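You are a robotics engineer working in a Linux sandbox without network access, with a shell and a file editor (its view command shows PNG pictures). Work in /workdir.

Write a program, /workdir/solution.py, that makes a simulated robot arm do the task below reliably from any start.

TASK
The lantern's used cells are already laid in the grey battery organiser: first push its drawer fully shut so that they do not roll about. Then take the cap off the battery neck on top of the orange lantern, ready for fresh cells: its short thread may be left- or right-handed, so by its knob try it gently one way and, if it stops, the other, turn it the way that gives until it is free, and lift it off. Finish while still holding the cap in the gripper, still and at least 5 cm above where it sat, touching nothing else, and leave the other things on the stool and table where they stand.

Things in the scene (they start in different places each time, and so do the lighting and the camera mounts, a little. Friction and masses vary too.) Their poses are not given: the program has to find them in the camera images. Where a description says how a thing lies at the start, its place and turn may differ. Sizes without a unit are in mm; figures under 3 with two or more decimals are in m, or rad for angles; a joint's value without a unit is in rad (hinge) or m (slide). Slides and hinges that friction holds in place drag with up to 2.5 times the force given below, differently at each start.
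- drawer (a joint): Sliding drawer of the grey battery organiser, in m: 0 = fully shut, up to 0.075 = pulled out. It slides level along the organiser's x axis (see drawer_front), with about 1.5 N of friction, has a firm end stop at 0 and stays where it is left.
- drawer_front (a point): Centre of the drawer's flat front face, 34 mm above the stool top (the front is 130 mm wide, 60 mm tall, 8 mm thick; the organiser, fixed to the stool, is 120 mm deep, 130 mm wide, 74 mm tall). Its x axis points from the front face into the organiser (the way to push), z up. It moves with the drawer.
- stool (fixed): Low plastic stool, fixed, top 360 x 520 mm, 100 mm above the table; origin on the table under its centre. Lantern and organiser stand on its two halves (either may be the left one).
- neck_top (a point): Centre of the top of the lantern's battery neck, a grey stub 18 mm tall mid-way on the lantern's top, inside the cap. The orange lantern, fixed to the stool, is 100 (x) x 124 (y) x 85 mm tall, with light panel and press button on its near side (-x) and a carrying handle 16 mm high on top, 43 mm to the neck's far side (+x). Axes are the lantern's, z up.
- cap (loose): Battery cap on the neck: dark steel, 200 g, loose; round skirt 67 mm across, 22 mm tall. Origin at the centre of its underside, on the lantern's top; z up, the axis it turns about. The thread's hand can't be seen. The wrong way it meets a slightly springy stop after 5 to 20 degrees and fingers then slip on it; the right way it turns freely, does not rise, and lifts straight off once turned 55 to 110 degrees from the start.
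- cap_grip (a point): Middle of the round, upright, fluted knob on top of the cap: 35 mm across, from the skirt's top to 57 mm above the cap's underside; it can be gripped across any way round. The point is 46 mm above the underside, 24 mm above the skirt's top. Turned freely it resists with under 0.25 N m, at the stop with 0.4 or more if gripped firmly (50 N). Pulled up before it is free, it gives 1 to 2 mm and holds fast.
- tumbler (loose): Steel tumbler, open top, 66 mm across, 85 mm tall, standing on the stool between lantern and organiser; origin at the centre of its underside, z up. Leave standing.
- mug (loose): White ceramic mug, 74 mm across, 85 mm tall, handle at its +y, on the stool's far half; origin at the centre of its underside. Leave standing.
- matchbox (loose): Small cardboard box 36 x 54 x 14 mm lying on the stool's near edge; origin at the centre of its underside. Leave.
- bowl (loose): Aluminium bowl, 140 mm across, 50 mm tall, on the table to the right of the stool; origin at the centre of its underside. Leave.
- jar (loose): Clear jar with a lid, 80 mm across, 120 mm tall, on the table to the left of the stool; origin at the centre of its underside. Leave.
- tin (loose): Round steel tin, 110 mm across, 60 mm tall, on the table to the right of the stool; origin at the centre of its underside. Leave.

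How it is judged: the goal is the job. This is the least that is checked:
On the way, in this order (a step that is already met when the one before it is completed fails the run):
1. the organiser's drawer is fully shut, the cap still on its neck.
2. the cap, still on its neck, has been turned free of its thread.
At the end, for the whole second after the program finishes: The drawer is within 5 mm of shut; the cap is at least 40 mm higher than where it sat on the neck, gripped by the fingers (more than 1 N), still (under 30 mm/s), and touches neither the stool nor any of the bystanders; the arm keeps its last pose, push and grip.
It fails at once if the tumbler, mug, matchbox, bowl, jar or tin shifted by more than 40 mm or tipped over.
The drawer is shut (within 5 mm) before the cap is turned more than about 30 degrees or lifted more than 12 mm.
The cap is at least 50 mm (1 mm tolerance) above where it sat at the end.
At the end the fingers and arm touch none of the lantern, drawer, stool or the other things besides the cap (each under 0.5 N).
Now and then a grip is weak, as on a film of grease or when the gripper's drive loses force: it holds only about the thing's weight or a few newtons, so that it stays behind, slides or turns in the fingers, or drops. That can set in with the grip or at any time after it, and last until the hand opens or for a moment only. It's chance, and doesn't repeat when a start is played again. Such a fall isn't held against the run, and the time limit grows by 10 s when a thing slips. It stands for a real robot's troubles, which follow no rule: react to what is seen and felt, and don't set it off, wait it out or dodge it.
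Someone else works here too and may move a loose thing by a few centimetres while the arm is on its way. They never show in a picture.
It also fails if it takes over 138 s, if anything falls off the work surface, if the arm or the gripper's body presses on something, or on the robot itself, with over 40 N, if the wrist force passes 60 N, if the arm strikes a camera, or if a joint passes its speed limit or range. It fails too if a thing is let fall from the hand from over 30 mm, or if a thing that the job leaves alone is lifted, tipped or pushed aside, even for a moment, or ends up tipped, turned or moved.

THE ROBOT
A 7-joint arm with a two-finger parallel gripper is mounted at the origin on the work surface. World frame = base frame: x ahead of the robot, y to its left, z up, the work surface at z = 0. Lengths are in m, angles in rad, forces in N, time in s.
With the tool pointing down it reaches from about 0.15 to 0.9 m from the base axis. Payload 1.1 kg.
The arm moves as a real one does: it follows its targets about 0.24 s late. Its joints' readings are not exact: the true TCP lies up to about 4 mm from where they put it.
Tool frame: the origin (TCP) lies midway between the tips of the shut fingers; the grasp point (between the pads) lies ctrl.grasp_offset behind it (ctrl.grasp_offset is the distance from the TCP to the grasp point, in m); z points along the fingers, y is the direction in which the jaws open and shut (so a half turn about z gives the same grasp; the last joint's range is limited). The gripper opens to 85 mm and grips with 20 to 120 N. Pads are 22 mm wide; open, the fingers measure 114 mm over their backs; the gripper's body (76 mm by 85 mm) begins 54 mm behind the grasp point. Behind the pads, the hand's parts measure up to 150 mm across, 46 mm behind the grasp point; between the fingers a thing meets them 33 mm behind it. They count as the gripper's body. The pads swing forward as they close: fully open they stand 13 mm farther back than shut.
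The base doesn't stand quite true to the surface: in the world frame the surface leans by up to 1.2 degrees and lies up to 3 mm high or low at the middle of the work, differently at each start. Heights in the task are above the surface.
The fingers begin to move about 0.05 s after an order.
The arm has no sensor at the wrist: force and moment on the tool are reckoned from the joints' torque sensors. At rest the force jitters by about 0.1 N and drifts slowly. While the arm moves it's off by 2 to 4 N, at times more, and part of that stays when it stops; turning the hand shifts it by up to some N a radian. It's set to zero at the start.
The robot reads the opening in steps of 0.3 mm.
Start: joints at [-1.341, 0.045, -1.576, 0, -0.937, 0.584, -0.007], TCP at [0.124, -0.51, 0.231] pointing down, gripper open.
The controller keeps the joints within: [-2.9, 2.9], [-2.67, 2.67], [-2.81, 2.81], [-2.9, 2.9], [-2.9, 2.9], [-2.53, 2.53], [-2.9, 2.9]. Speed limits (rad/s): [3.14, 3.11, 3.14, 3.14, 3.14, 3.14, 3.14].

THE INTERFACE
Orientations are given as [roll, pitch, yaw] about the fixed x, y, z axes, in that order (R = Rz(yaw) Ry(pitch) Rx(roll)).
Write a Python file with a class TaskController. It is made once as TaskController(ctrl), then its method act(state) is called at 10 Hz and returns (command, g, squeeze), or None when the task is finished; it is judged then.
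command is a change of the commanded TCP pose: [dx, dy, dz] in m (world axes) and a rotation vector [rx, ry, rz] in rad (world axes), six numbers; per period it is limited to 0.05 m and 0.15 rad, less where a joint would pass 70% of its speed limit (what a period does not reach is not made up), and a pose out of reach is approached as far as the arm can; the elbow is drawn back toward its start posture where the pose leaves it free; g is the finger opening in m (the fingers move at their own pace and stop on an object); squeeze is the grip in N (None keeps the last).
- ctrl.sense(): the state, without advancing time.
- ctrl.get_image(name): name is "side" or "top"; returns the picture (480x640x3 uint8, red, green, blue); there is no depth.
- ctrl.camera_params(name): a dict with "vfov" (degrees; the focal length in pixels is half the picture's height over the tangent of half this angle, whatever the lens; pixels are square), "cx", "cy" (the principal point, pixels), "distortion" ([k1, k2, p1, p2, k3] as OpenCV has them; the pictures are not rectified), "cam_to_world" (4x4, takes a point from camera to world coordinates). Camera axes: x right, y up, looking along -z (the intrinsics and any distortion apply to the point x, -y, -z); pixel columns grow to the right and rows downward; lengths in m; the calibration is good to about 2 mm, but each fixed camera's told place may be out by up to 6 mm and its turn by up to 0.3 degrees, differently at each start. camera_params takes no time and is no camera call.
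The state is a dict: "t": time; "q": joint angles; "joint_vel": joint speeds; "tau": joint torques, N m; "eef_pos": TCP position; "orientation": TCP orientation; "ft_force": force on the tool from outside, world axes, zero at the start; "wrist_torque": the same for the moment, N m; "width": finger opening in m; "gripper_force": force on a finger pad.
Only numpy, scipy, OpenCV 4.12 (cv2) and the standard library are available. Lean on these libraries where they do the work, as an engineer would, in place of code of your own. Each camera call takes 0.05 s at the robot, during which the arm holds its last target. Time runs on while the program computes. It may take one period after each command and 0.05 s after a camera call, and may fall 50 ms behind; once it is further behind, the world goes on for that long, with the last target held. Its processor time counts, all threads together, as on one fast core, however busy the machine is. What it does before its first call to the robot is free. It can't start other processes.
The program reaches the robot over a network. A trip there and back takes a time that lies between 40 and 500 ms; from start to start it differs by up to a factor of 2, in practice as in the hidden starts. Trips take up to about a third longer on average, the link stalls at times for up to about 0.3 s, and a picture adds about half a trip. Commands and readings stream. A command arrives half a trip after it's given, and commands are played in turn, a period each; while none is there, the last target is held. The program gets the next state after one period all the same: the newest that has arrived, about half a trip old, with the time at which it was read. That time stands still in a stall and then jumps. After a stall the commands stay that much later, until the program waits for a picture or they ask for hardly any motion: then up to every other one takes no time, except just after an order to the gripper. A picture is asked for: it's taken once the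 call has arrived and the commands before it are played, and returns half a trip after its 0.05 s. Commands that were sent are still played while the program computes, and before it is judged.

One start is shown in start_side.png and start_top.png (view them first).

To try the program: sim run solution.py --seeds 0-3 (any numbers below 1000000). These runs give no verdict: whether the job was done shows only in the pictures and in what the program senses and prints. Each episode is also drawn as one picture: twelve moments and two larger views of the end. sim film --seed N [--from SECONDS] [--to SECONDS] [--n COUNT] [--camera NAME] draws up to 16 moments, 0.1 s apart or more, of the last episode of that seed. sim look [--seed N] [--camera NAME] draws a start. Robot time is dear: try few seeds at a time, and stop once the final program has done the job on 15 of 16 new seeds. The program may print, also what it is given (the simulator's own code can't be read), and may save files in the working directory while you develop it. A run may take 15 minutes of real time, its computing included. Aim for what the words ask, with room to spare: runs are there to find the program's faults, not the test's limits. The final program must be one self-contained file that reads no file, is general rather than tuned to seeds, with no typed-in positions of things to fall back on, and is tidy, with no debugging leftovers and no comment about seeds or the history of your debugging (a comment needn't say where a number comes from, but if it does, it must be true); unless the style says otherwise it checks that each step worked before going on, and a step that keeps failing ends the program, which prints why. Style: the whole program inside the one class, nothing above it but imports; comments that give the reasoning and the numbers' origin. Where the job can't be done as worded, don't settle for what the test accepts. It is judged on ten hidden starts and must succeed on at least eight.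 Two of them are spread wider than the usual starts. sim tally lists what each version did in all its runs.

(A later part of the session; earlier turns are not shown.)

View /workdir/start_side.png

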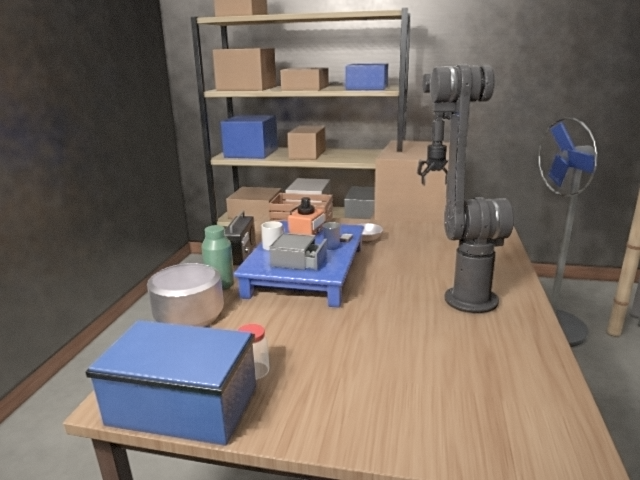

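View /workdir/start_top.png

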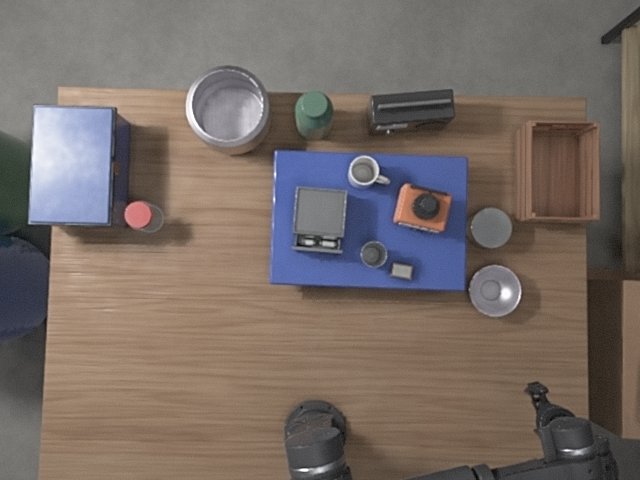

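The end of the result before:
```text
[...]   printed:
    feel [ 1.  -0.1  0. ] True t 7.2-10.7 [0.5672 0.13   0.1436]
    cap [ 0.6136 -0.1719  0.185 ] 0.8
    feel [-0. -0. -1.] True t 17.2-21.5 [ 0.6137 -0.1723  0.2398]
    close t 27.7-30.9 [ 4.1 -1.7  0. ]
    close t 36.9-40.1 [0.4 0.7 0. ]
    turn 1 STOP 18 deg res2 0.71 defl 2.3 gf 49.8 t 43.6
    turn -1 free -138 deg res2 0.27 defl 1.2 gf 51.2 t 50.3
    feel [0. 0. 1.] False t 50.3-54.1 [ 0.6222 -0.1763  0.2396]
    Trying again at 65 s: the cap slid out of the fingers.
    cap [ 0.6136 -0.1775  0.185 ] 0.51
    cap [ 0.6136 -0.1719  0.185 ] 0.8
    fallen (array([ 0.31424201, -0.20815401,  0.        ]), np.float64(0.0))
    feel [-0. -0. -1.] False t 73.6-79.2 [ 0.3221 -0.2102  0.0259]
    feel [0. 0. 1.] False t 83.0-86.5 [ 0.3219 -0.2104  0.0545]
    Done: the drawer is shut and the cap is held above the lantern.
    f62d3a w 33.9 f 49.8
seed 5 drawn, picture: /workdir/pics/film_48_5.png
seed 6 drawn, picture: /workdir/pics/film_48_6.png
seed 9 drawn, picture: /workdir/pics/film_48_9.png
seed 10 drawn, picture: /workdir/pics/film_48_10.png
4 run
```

```bash
cd /workdir; cat solution.py; awk 'length>120' solution.py
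```

```text
import cv2
import numpy as np
from scipy.optimize import least_squares
from scipy.spatial.transform import Rotation


class TaskController:
    """Shuts the organiser's drawer, then unscrews the lantern's cap and holds it up.

    The top camera places things to within about 15 mm (its mount's error and the arm's),
    and touch supplies the rest. The job is written as generators: each `yield` is one
    control period, in which act() sends the change of self.pos and self.yaw. The tool
    points straight down throughout.
    """

    class Failed(Exception):
        """The job cannot go on; the message says why."""

    class Retry(Exception):
        """This hold on the cap came to nothing; another may work."""

    # Sizes from the task description, in m.
    STOOL_Z = 0.100
    STOOL_AREA = 0.360 * 0.520
    BOX = (0.120, 0.130, 0.074)         # organiser: depth, width, height
    FRONT = (0.008, 0.004, 0.064)       # drawer front: thickness, bottom, top
    SEAT_Z = STOOL_Z + 0.085            # the lantern's top, on which the cap sits
    SKIRT_R, SKIRT_H = 0.0335, 0.022
    KNOB_D, KNOB_TOP, KNOB_GRIP = 0.035, 0.057, 0.046
    PAD_HALF = 0.011
    OPEN = 0.085
    LIGHT, FIRM = 20.0, 50.0            # N: the least grip, and the one the torques are given for
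    DELAY = 1.0                         # s: the arm's lag and the slowest trip, with some to spare

    # The fingertips travel some 60 mm above the knob, the highest thing on the stool.
    TRAVEL_Z = 0.30
    # Drawn in this close to its base, the arm hides none of the stool from the top camera.
    LOOKOUT = np.array([0.26, 0.0, TRAVEL_Z])
    UP = np.array([0.0, 0.0, 1.0])

    # The plan view: the top picture resampled on the plane of the stool's top,
    # rows along x and columns along y, over the arm's reach.
    PLAN_ORIGIN = np.array([0.10, -0.75])
    PLAN_SIZE = (1000, 600)
    PLAN_STEP = 0.0015

    def __init__(self, ctrl):
        self.ctrl = ctrl
        self.state = ctrl.sense()
        self.pos = np.array(self.state["eef_pos"], float)
        self.yaw = float(self.state["orientation"][2])
        self.opening, self.squeeze = self.OPEN, self.LIGHT
        self.held = None            # width of the grip; while set, every period checks it
        self.least_force = 0.0      # the pad force below which that grip counts as weak
        self.grip_z = 0.0           # height at which the fingers last came down on the cap
        self.fz_free = 0.0          # vertical force reading just before the fingers closed
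        self.way = 1                # the way to turn next; anticlockwise frees a usual thread
        self.way_known = False      # the stop has been felt the other way
        self.may_be_free = False    # the cap has been turned far enough to try lifting it
        self.disturbed = False      # the cap no longer stands at its starting angle
        self.load_zero = None       # what turning_load() reads while the cap turns freely
        self.steps = self.job()

    def act(self, state):
        self.state = state
        pos, yaw = self.pos.copy(), self.yaw
        try:
            next(self.steps)
        except StopIteration:
            return None
        except self.Failed as why:
            print(f"Stopped: {why}.")
            return None
        return np.r_[self.pos - pos, 0.0, 0.0, self.yaw - yaw], self.opening, self.squeeze

    # ------------------------------------------------------------------ the job

    def job(self):
        plan = yield from self.shut_drawer()
        yield from self.remove_cap(plan)
        print("Done: the drawer is shut and the cap is held above the lantern.")

    def shut_drawer(self):
        """Push until the stop is felt and the drawer is seen shut; returns the last plan view."""
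        plan = yield from self.look()
        box = self.find_organiser(plan)
        for _ in range(3):
            felt = yield from self.push_drawer(box, self.choose_lane(plan, box))
            plan = yield from self.look()
            box = self.find_organiser(plan)
            # The 5 mm allowed is two pixels, so the picture only backs up the touch.
            if felt and box[3] < 0.007:
                return plan
            print(f"The drawer is not shut yet: stop felt {felt}, seen {box[3] * 1000:.0f} mm out.")
        raise self.Failed("the drawer would not shut in three pushes")

    def push_drawer(self, box, lane):
        """Push with the side of the shut fingers; returns whether the end stop was felt."""
        x, y, yaw, out = box
        ahead = np.array([np.cos(yaw), np.sin(yaw), 0.0])
        # Fingertips 43 mm above the stool overlap the front by 21 mm, twice the height's
        # error, and keep the wide part of the hand above the 85 mm tumbler and mug.
        shut = np.array([x, y, self.STOOL_Z + 0.043]) + lane * np.cross(self.UP, ahead) - self.PAD_HALF * ahead
        start = shut - (max(out, 0.0) + 0.024) * ahead
        yield from self.move([*start[:2], self.TRAVEL_Z - 0.05], yaw)
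        yield from self.move(start, speed=0.15)
        # Briskly as far as the camera's error allows, then by feel. The 9 N stand clear of
        # the drawer's friction (up to 3.75 N) and the reading's error (up to 4 N) together.
        yield from self.move(shut - 0.016 * ahead, speed=0.07)
        yield from self.settle()
        felt = yield from self.feel(ahead, 0.036, force=9.0, lead=0.0055)
        yield from self.move(self.pos - 0.022 * ahead, speed=0.1)
        return felt

    def remove_cap(self, plan):
        seen, darkness = self.find_cap(plan)
        if darkness < 0.3:
            raise self.Failed("the cap is not to be seen on the lantern")
        knob = None                 # the TCP's place for gripping the knob, once felt
        fallen = False
        for _ in range(5):
            try:
                if knob is None:
                    knob = yield from self.feel_knob(seen)
                if fallen:
                    yield from self.grip_fallen(plan, seen, knob)
                else:
                    yield from self.grip(knob)
                    knob[:2] = self.pos[:2]
                # After a slip the cap may be free already.
                if self.may_be_free and (yield from self.lift(knob)):
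                    return
                if fallen:
                    fallen = False
                    raise self.Retry("the cap has fallen back onto its thread")
                yield from self.unscrew_and_lift(knob)
                return
            except self.Retry as why:
                print(f"Trying again at {self.state['t']:.0f} s: {why}.")
                if not (yield from self.let_go()):
                    fallen = True
        raise self.Failed("the cap did not come off in five tries")

    def feel_knob(self, seen):
        """Find the knob's height, and its place along one axis, by touch."""
        top = seen + self.KNOB_TOP * self.UP
        across = np.arctan2(top[1], top[0]) + np.pi / 2
        yield from self.move([*top[:2], self.TRAVEL_Z], across)
        self.opening = 0.0
        if not (yield from self.wait_for(lambda: self.state["width"] < 0.003, 3.0)):
            raise self.Failed("the fingers do not shut")
        # The surface's lean and height and the arm's error add up to 12 mm at most.
        yield from self.move(top + 0.013 * self.UP, speed=0.1)
        yield from self.settle()
        if not (yield from self.feel(-self.UP, 0.028, force=6.0, lead=0.0035)):
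            raise self.Retry("the knob is not where the camera saw it")
        height = self.state["eef_pos"][2]
        yield from self.move([*top[:2], height + 0.008], speed=0.1)
        yield from self.settle()
        height -= self.KNOB_TOP - self.KNOB_GRIP + self.ctrl.grasp_offset
        # Closing centres the knob only between the jaws, so it is done here at a right
        # angle to the grip that follows.
        yield from self.straddle([*top[:2], height], across)
        yield from self.close()
        yield from self.centre_cap()
        return np.array([*self.pos[:2], height])

    def straddle(self, place, yaw):
        """Open the fingers and bring them down on both sides of the knob."""
        self.opening = self.OPEN
        if not (yield from self.wait_for(lambda: self.state["width"] > 0.060, 3.0)):
            raise self.Failed("the fingers do not open")
        yield from self.move(place, yaw, speed=0.08)
        yield from self.settle()
        self.grip_z = place[2]

    def close(self):
        """Close lightly, letting the cap draw the hand onto its middle."""
        self.squeeze = self.LIGHT
        self.fz_free = self.state["ft_force"][2]
        for _ in range(60):
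            width = self.state["width"]
            if width < self.KNOB_D + 0.001 or self.state["gripper_force"] > 0.85 * self.LIGHT:
                break
            # Never far ahead of the measured opening, so that a finger that lands first
            # presses only lightly, however late the readings are.
            self.opening = min(self.opening, 0.070, max(width - 0.011, self.opening - 0.003))
            self.give_way()
            yield from self.tick()
        self.opening = 0.0
        for _ in range(4):
            self.give_way()
            yield from self.tick()

    def centre_cap(self):
        """With the knob in the fingers, centre the cap on its neck along the jaws' direction."""
        if abs(self.state["width"] - self.KNOB_D) > 0.004:
            raise self.Retry(f"the fingers closed to {self.state['width'] * 1000:.0f} mm, not on the knob")
        # The cap was measured to have some 2.5 mm of play to each side of its neck. Push it
        # to both ends and leave it midway, so that it turns and lifts without rubbing.
        jaw = np.array([np.sin(self.yaw), -np.cos(self.yaw), 0.0])
        here, ends = np.array([*self.state["eef_pos"][:2], self.pos[2]]), []
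        for side in (jaw, -jaw):
            yield from self.move(here + 0.0065 * side, speed=0.07)
            yield from self.pause(self.DELAY)
            ends.append((self.state["eef_pos"] - here) @ jaw)
        yield from self.move(here + np.mean(ends) * jaw, speed=0.07)
        yield from self.pause(0.5)

    def grip(self, knob):
        """Grip the knob firmly, with the last joint mid-range so that it can turn either way."""
        yield from self.straddle(knob, np.arctan2(knob[1], knob[0]))
        yield from self.close()
        yield from self.centre_cap()
        yield from self.tighten()

    def grip_fallen(self, before, seen, knob):
        """Find the fallen cap and grip it; before is the plan view with the cap still seated."""
        plan = yield from self.look()
        cap, yaw = self.find_fallen_cap(plan, before)
        # Touch has shown how the camera's place for the cap maps to the hand's.
        place = cap + (knob - seen)
        # Of the two half turns that give this grasp, the one nearer the last joint's middle.
        middle = np.arctan2(place[1], place[0])
        yaw = middle + (yaw - middle + np.pi / 2) % np.pi - np.pi / 2
        self.opening = self.OPEN
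        yield from self.move([*place[:2], self.TRAVEL_Z], yaw)
        yield from self.move(place + 0.050 * self.UP, speed=0.15)
        yield from self.settle()
        if (yield from self.feel(-self.UP, 0.050, force=8.0, lead=0.007)):
            # Open fingers that land on something rise off it a little and grip from there.
            self.pos[2] = self.state["eef_pos"][2] + 0.003
        yield from self.straddle([*place[:2], max(place[2], self.pos[2])], yaw)
        yield from self.close()
        yield from self.tighten()

    def tighten(self):
        self.squeeze = self.FIRM
        # The pads swing forward as they close and press the cap down; 2 mm up eases that.
        yield from self.move(self.pos + 0.002 * self.UP)
        firm = yield from self.wait_for(lambda: self.state["gripper_force"] > 0.9 * self.FIRM, 1.5)
        if self.state["width"] < self.KNOB_D / 2:
            raise self.Retry("the fingers closed on nothing")
        if not firm:
            raise self.Retry("the grip does not reach its force")
        # A sound grip was measured within 2 N below its order, weak ones 9 N or more below.
        self.held, self.least_force = self.state["width"], 0.85 * self.FIRM
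        yield from self.pause(0.5)

    def unscrew_and_lift(self, knob):
        """Try one way and, if that stops, the other; turn until the cap is free and lift it."""
        middle, self.load_zero = self.yaw, self.turning_load()
        from_start, self.disturbed = not self.disturbed, True
        # It is free after 110 degrees at most, and an end stop was felt from about 120 on.
        full_turn = np.radians(115)
        target = middle + self.way * full_turn
        for stroke in range(3):
            stop = yield from self.turn(target, leaving_stop=stroke > 0)
            if stop is None:
                if (yield from self.lift(knob)):
                    return
                # With no stop felt yet, the fingers may have slipped on it unnoticed.
                if not self.way_known:
                    self.way = -self.way
                self.way_known = False
                raise self.Retry("the cap still holds fast after the turn")
            if from_start and stroke == 0:
                target = middle - self.way * full_turn
            else:
                # The start is lost, so count from the stop: pressed home, it was measured
                # 15 to 30 degrees from the start. The last joint allows 2.9 rad either way.
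                target = np.clip(self.yaw - self.way * np.radians(143), middle - 2.75, middle + 2.75)
            if self.may_be_free:
                # This may be the end stop, just short of which the cap is free.
                yield from self.move(self.pos, stop - self.way * np.radians(13))
                yield from self.settle()
                if (yield from self.lift(knob)):
                    return
            self.way, self.way_known = -self.way, True
        self.way_known = False
        raise self.Retry("the cap stops both ways")

    def turning_load(self):
        """Sideways force (x, y) and torque on the hand, in N m with 20 N counted as 1.

        Both matter: in trials a stop first pushed the cap sideways with 8 to 15 N, and
        the torque rose to about 1.5 N m only some degrees later.
        """
        return np.append(np.asarray(self.state["ft_force"][:2]) / 20, self.state["wrist_torque"][2])

    def turn(self, target, leaving_stop):
        """Turn self.way to the target yaw; returns the yaw at which a stop was felt, if any."""
        start, last, resisted = self.yaw, self.measured_yaw(), 0
        # Free turning, with the readings' jitter, was measured at up to about 0.6. More is
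        # allowed once the stop is known to lie the other way.
        limit = 0.85 if self.way_known else 0.7
        for _ in range(200):
            yaw = self.measured_yaw()
            done = self.way * (yaw - start)
< truncated lines 300-385 >
... if condition():
                return True
            yield from self.tick()
        return condition()

    def measured_yaw(self):
        """The hand's yaw, unwrapped to lie next to the commanded one."""
        return self.yaw + (self.state["orientation"][2] - self.yaw + np.pi) % (2 * np.pi) - np.pi

    def move(self, pos, yaw=None, speed=0.35):
        """Command a straight move with a smooth start and stop; speed is its peak."""
        start, start_yaw = self.pos.copy(), self.yaw
        shift = np.asarray(pos) - start
        turn = 0.0 if yaw is None else yaw - start_yaw
        # The smoothstep peaks at 1.5 times its mean; 1.4 rad/s is within the 0.15 rad a period.
        periods = int(np.ceil(15 * max(np.linalg.norm(shift) / speed, abs(turn) / 1.4)))
        for u in np.linspace(0, 1, periods + 1)[1:]:
            part = u * u * (3 - 2 * u)
            self.pos, self.yaw = start + part * shift, start_yaw + part * turn
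            yield from self.tick()

    def settle(self):
        """Wait for the readings to show the arm at its target; returns whether they do."""
        def there():
            return (np.linalg.norm(self.state["eef_pos"] - self.pos) < 0.003
                    and abs(self.measured_yaw() - self.yaw) < 0.02)

        arrived = yield from self.wait_for(there, 2.5)
        yield from self.pause(0.2)
        return arrived

    def feel(self, direction, distance, force, lead):
        """Advance by distance at most; returns whether something resisted with force.

        The arm gives like a spring (3 to 6 N/mm, measured), so holding the target no more
        than lead ahead of the measured position bounds the force whatever the link's delay.
        Past that lead it only creeps, to build up the force where the arm is softer.
        """
        start, zero = self.pos.copy(), np.array(self.state["ft_force"])
        resisted = 0
        for _ in range(300):
            resisted = resisted + 1 if (zero - self.state["ft_force"]) @ direction > force else 0
            if resisted == 2:
                return True
            sent, reached = (self.pos - start) @ direction, (self.state["eef_pos"] - start) @ direction
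            if reached > distance - 0.001:
                break
            self.pos = self.pos + direction * np.clip(reached + lead - sent, 0.0002, 0.0015)
            if self.held is not None:
                self.give_way()
            yield from self.tick()
        return False

    def give_way(self):
        """Let the target follow where the cap pushes the hand sideways.

        The arm's deflection is used, since the force reading shifts by several N as the
        hand turns. Its first 0.8 mm is also seen in free air, and is left alone.
        """
        off = self.state["eef_pos"][:2] - self.pos[:2]
        self.pos = self.pos + np.append(0.2 * (off - np.clip(off, -0.0008, 0.0008)), 0.0)

    def look(self):
        """Rise, shut the fingers, draw the arm back from the stool and return the plan view."""
        yield from self.move([*self.pos[:2], max(self.pos[2], self.TRAVEL_Z)])
        self.opening, self.squeeze = 0.0, self.LIGHT
        yield from self.move(self.LOOKOUT, 0.0)
        yield from self.pause(0.2)
        return self.plan_view()

    # ------------------------------------------------------------------ vision

    def plan_view(self):
        p = self.ctrl.camera_params("top")
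        f = 240 / np.tan(np.radians(p["vfov"]) / 2)
        K = np.array([[f, 0, p["cx"]], [0, f, p["cy"]], [0, 0, 1]])
        pose = np.asarray(p["cam_to_world"])
        self.eye = pose[:3, 3]
        # The homography from plan pixels to rays in OpenCV's camera axes (y down, z ahead).
        s = self.PLAN_STEP
        corner = np.append(self.PLAN_ORIGIN, self.STOOL_Z) - self.eye
        H = (pose[:3, :3] * [1, -1, -1]).T @ np.column_stack([[0, s, 0], [s, 0, 0], corner])
        maps = cv2.initUndistortRectifyMap(K, np.asarray(p["distortion"], float), np.linalg.inv(H),
                                           np.eye(3), self.PLAN_SIZE, cv2.CV_32FC1)
        plan = cv2.remap(self.ctrl.get_image("top"), *maps, cv2.INTER_LINEAR)
        return cv2.GaussianBlur(plan.astype(np.float32), (0, 0), 1.0)

    def onto_plan(self, points):
        """Where points above the stool appear in the plan view, as world x, y."""
        ray = np.atleast_2d(points) - self.eye
        return self.eye[:2] + ray[:, :2] * (self.STOOL_Z - self.eye[2]) / ray[:, 2:]

    def off_plan(self, xy, z):
        """The x, y of the point at height z that appears at xy in the plan view."""
        return self.eye[:2] + (xy - self.eye[:2]) * (z - self.eye[2]) / (self.STOOL_Z - self.eye[2])

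    def to_xy(self, pixels):
        return self.PLAN_ORIGIN + self.PLAN_STEP * np.reshape(pixels, (-1, 2))[:, ::-1]

    def to_pixels(self, xy):
        return np.round((xy - self.PLAN_ORIGIN)[:, ::-1] / self.PLAN_STEP).astype(np.int32)

    @staticmethod
    def outlines(mask):
        return cv2.findContours(np.uint8(mask), cv2.RETR_EXTERNAL, cv2.CHAIN_APPROX_NONE)[0]

    def hull_mask(self, pixels):
        return cv2.fillConvexPoly(np.zeros(self.PLAN_SIZE[::-1], np.uint8), cv2.convexHull(pixels), 1) > 0

    def distance_to(self, mask):
        """Each pixel's distance from the mask, in m."""
        return cv2.distanceTransform(np.uint8(~mask), cv2.DIST_L2, 5) * self.PLAN_STEP

    @staticmethod
    def coolness(plan):
        return (plan[..., 2] - plan[..., 0]) / (plan[..., 2] + plan[..., 0] + 10)

    def segment(self, plan):
        """Masks of the stool, of the lantern, and of the grey or white things on the stool.

        Colour ratios are used, as exposure and shadow hardly change them. In sample pictures
        `cool` is about 0.28 on the stool, 0.02 on grey, -0.17 on the table and -0.26 on the
        lantern, and `red` is 0.09 on the table and 0.17 on the lantern.
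        """
        r, g, _ = cv2.split(plan)
        cool, red = self.coolness(plan), (r - g) / (r + g + 10)
        blue = cool > 0.16
        hulls = [cv2.convexHull(c) for c in self.outlines(blue)]
        misfit = [abs(cv2.contourArea(h) * self.PLAN_STEP ** 2 / self.STOOL_AREA - 1) for h in hulls]
        if min(misfit, default=1.0) > 0.4:
            raise self.Failed("the stool is not in the top picture")
        stool = self.hull_mask(hulls[np.argmin(misfit)])
        # The cap and the handle may cut the orange into pieces; specks are left out.
        orange = [c for c in self.outlines(stool & (cool < -0.14) & (red > 0.125)) if cv2.contourArea(c) > 100]
        if not orange:
            raise self.Failed("the lantern is not in the top picture")
        middle = max(orange, key=cv2.contourArea).mean(axis=0)
        near = [c for c in orange if np.linalg.norm(c.mean(axis=0) - middle) * self.PLAN_STEP < 0.11]
        lantern = self.hull_mask(np.vstack(near))
        # The blur between blue and orange or wood looks grey, so those rims are left out.
        grey = (cool < np.median(cool[stool & blue]) / 2) & (cool > -0.12)
        return stool, lantern, grey & (self.distance_to(lantern) > 0.012) & (self.distance_to(~stool) > 0.006)

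    def organiser_corners(self, box):
        """Corners of the body and the drawer's front; box as find_organiser returns it."""
        x, y, yaw, out = box
        depth, width, height = self.BOX
        thick, low, high = self.FRONT
        parts = ((thick, thick + depth), (0.0, height)), ((-out, thick - out), (low, high))
        local = [[a, b, c] for xs, zs in parts for a in xs for b in (-width / 2, width / 2) for c in zs]
        return Rotation.from_euler("z", yaw).apply(local) + [x, y, self.STOOL_Z]

    def find_organiser(self, plan):
        """Returns x, y of the drawer's face when shut, the push's yaw, and how far it is out."""
        solid = np.zeros(plan.shape[:2], np.uint8)
        cv2.drawContours(solid, self.outlines(self.segment(plan)[2]), -1, 1, cv2.FILLED)
        # The mug and tumbler are 74 mm across at most, so a 96 mm disc fits only the organiser.
        radius = 0.048
        cores = self.outlines(self.distance_to(solid == 0) > radius)
        if not cores:
            raise self.Failed("the organiser is not in the top picture")
        core = max(cores, key=len)
        # Its outline lies within the disc's radius of that core, or 1.5 radii at the corners.
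        inside = core[0, 0].astype(float).tolist()
        edge = max(self.outlines(solid), key=lambda c: cv2.pointPolygonTest(c, inside, False))[:, 0]
        edge = edge[self.distance_to(self.hull_mask(core))[edge[:, 1], edge[:, 0]] < 1.5 * radius]
        points = self.to_xy(edge)[::3]

        def distances(box):
            flat = self.onto_plan(self.organiser_corners(box))
            hull = flat[cv2.convexHull(flat.astype(np.float32), returnPoints=False).ravel()]
            side = np.roll(hull, -1, axis=0) - hull
            normal = side[:, ::-1] * [1, -1] / np.linalg.norm(side, axis=1, keepdims=True)
            return (points @ normal.T - np.sum(hull * normal, axis=1)).max(axis=1)

        # The drawer faces the robot, so of the rectangle's four turns the one nearest +x holds.
        # A neighbour touching the outline skews that guess, hence the other starting yaws.
        middle = self.to_xy(core)
        guess = np.radians((cv2.minAreaRect(points.astype(np.float32))[2] + 45) % 90 - 45)
        fits = []
        for yaw in (guess, -0.3, 0.0, 0.3):
            ahead = np.array([np.cos(yaw), np.sin(yaw)])
            length, shut_length = np.ptp(middle @ ahead) + 2 * radius, self.BOX[0] + self.FRONT[0]
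            face = self.off_plan(middle.mean(axis=0) + ahead * (length / 2 - shut_length), self.STOOL_Z + self.BOX[2] / 2)
            fits.append(least_squares(distances, [*face, yaw, length - shut_length], loss="cauchy",
                                      f_scale=0.004, x_scale=[1, 1, 10, 1], max_nfev=20))
        fit = min(fits, key=lambda f: f.cost)
        if np.mean(np.abs(fit.fun) < 0.006) < 0.5 or not -0.015 < fit.x[3] < 0.090:
            raise self.Failed("the grey outline on the stool does not match the organiser")
        return fit.x

    def choose_lane(self, plan, box):
        """The offset along the drawer's front at which the fingers pass farthest from other things."""
        _, lantern, grey = self.segment(plan)
        own = self.hull_mask(self.to_pixels(self.onto_plan(self.organiser_corners(box))))
        others = grey & (self.distance_to(own) > 0.008)
        # A 48 mm disc fits the tumbler and mug but not the matchbox, which the fingers pass over.
        radius = 0.024
        room = np.minimum(self.distance_to(self.distance_to(~others) > radius) - radius, self.distance_to(lantern))
        ahead = np.array([np.cos(box[2]), np.sin(box[2]), 0.0])
        path = [*box[:2], self.STOOL_Z + 0.085] - np.outer(np.linspace(0, box[3] + 0.045, 20), ahead)

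        def clearance(lane):
            col, row = self.to_pixels(self.onto_plan(path + lane * np.cross(self.UP, ahead))).T
            return room[row, col].min()

        # 30 mm off centre the fingers stay on the 130 mm front despite the camera's error.
        lane = max((0.0, -0.030, 0.030), key=clearance)
        if clearance(lane) < 0.020:
            raise self.Failed("something stands in front of the drawer")
        return lane

    def disc_means(self, picture, *rings):
        """Means of the picture over rings about each pixel, given as radii in skirt radii."""
        # The skirt's radius in the plan view, for a cap on the lantern.
        radius = self.SKIRT_R / self.PLAN_STEP * (self.eye[2] - self.STOOL_Z) / (self.eye[2] - self.SEAT_Z)
        r = np.hypot(*np.mgrid[-32:33, -32:33]) / radius
        kernels = [(r >= inner) & (r < outer) for inner, outer in rings]
        return [cv2.filter2D(picture, -1, k / k.sum()) for k in kernels]

    def find_cap(self, plan):
        """Find the dark disc of the skirt's size on the lantern.

        Returns the centre of the cap's underside, and the log of how much darker than the
        orange the disc is (0.65 or more in sample pictures).
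        """
        lantern = self.segment(plan)[1]
        bright = np.log(plan.max(axis=2) + 10)
        body, inner, outer = self.disc_means(bright, (0.0, 0.85), (0.83, 1.0), (1.0, 1.17))
        _, _, _, (col, row) = cv2.minMaxLoc(outer - inner - body / 2, np.uint8(lantern))
        xy = self.off_plan(self.to_xy([col, row])[0], self.SEAT_Z + self.SKIRT_H / 2)
        return np.append(xy, self.SEAT_Z), np.percentile(bright[lantern], 75) - body[row, col]

    def find_fallen_cap(self, plan, before):
        """The centre of the underside of a cap that has fallen, and the yaw to grip it with."""
        (cap, darkness), (seat, seated_darkness) = self.find_cap(plan), self.find_cap(before)
        # The bare neck leaves orange in the disc, and was measured at most 0.65 times as dark.
        if darkness > 0.8 * seated_darkness:
            # It may lean on the neck: grip across the lean, and higher to clear the skirt.
            lean = cap - seat
            return cap + 0.3 * lean + 0.008 * self.UP, np.arctan2(lean[1], lean[0])
        # Off the lantern it is the disc that has darkened most, apart from the exposure's change.
        stool, lantern, _ = self.segment(before)
        change = np.log((plan.max(axis=2) + 10) / (before.max(axis=2) + 10))
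        change, = self.disc_means(change - np.median(change[stool]), (0.0, 0.85))
        darker, _, (col, row), _ = cv2.minMaxLoc(change, np.uint8(self.distance_to(lantern) > 0.01))
        if darker > -0.25:
            raise self.Failed("the cap fell and is nowhere to be seen")
        # The colour that was there before tells what it stands on, and what counts as in the way.
        cool = self.coolness(before)
        if not stool[row, col] and cool[row, col] < -0.08:
            z, things = 0.0, stool | (cool > -0.08)
        elif stool[row, col] and cool[row, col] > 0.16:
            z, things = self.STOOL_Z, (cool < 0.1) & (self.distance_to(~stool) > 0.01)
        else:
            raise self.Failed("the cap fell onto one of the other things")
        cap = np.append(self.off_plan(self.to_xy([col, row])[0], z + self.SKIRT_H), z)
        room = self.distance_to(things)

        def clearance(yaw):
            # The open hand is 150 mm across the jaws.
            span = cap + np.outer(np.linspace(-0.075, 0.075, 15), [np.sin(yaw), -np.cos(yaw), 0.0])
            cols, rows = np.clip(self.to_pixels(self.onto_plan(span)), 0, np.subtract(self.PLAN_SIZE, 1)).T
            return room[rows, cols].min()

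        yaw = max(np.linspace(0, np.pi, 18, endpoint=False), key=clearance)
        if clearance(yaw) < 0.025 or not 0.2 < np.hypot(*cap[:2]) < 0.85:
            raise self.Failed("the cap fell where the hand cannot safely reach it")
        return cap, yaw
            face = self.off_plan(middle.mean(axis=0) + ahead * (length / 2 - shut_length), self.STOOL_Z + self.BOX[2] / 2)
```

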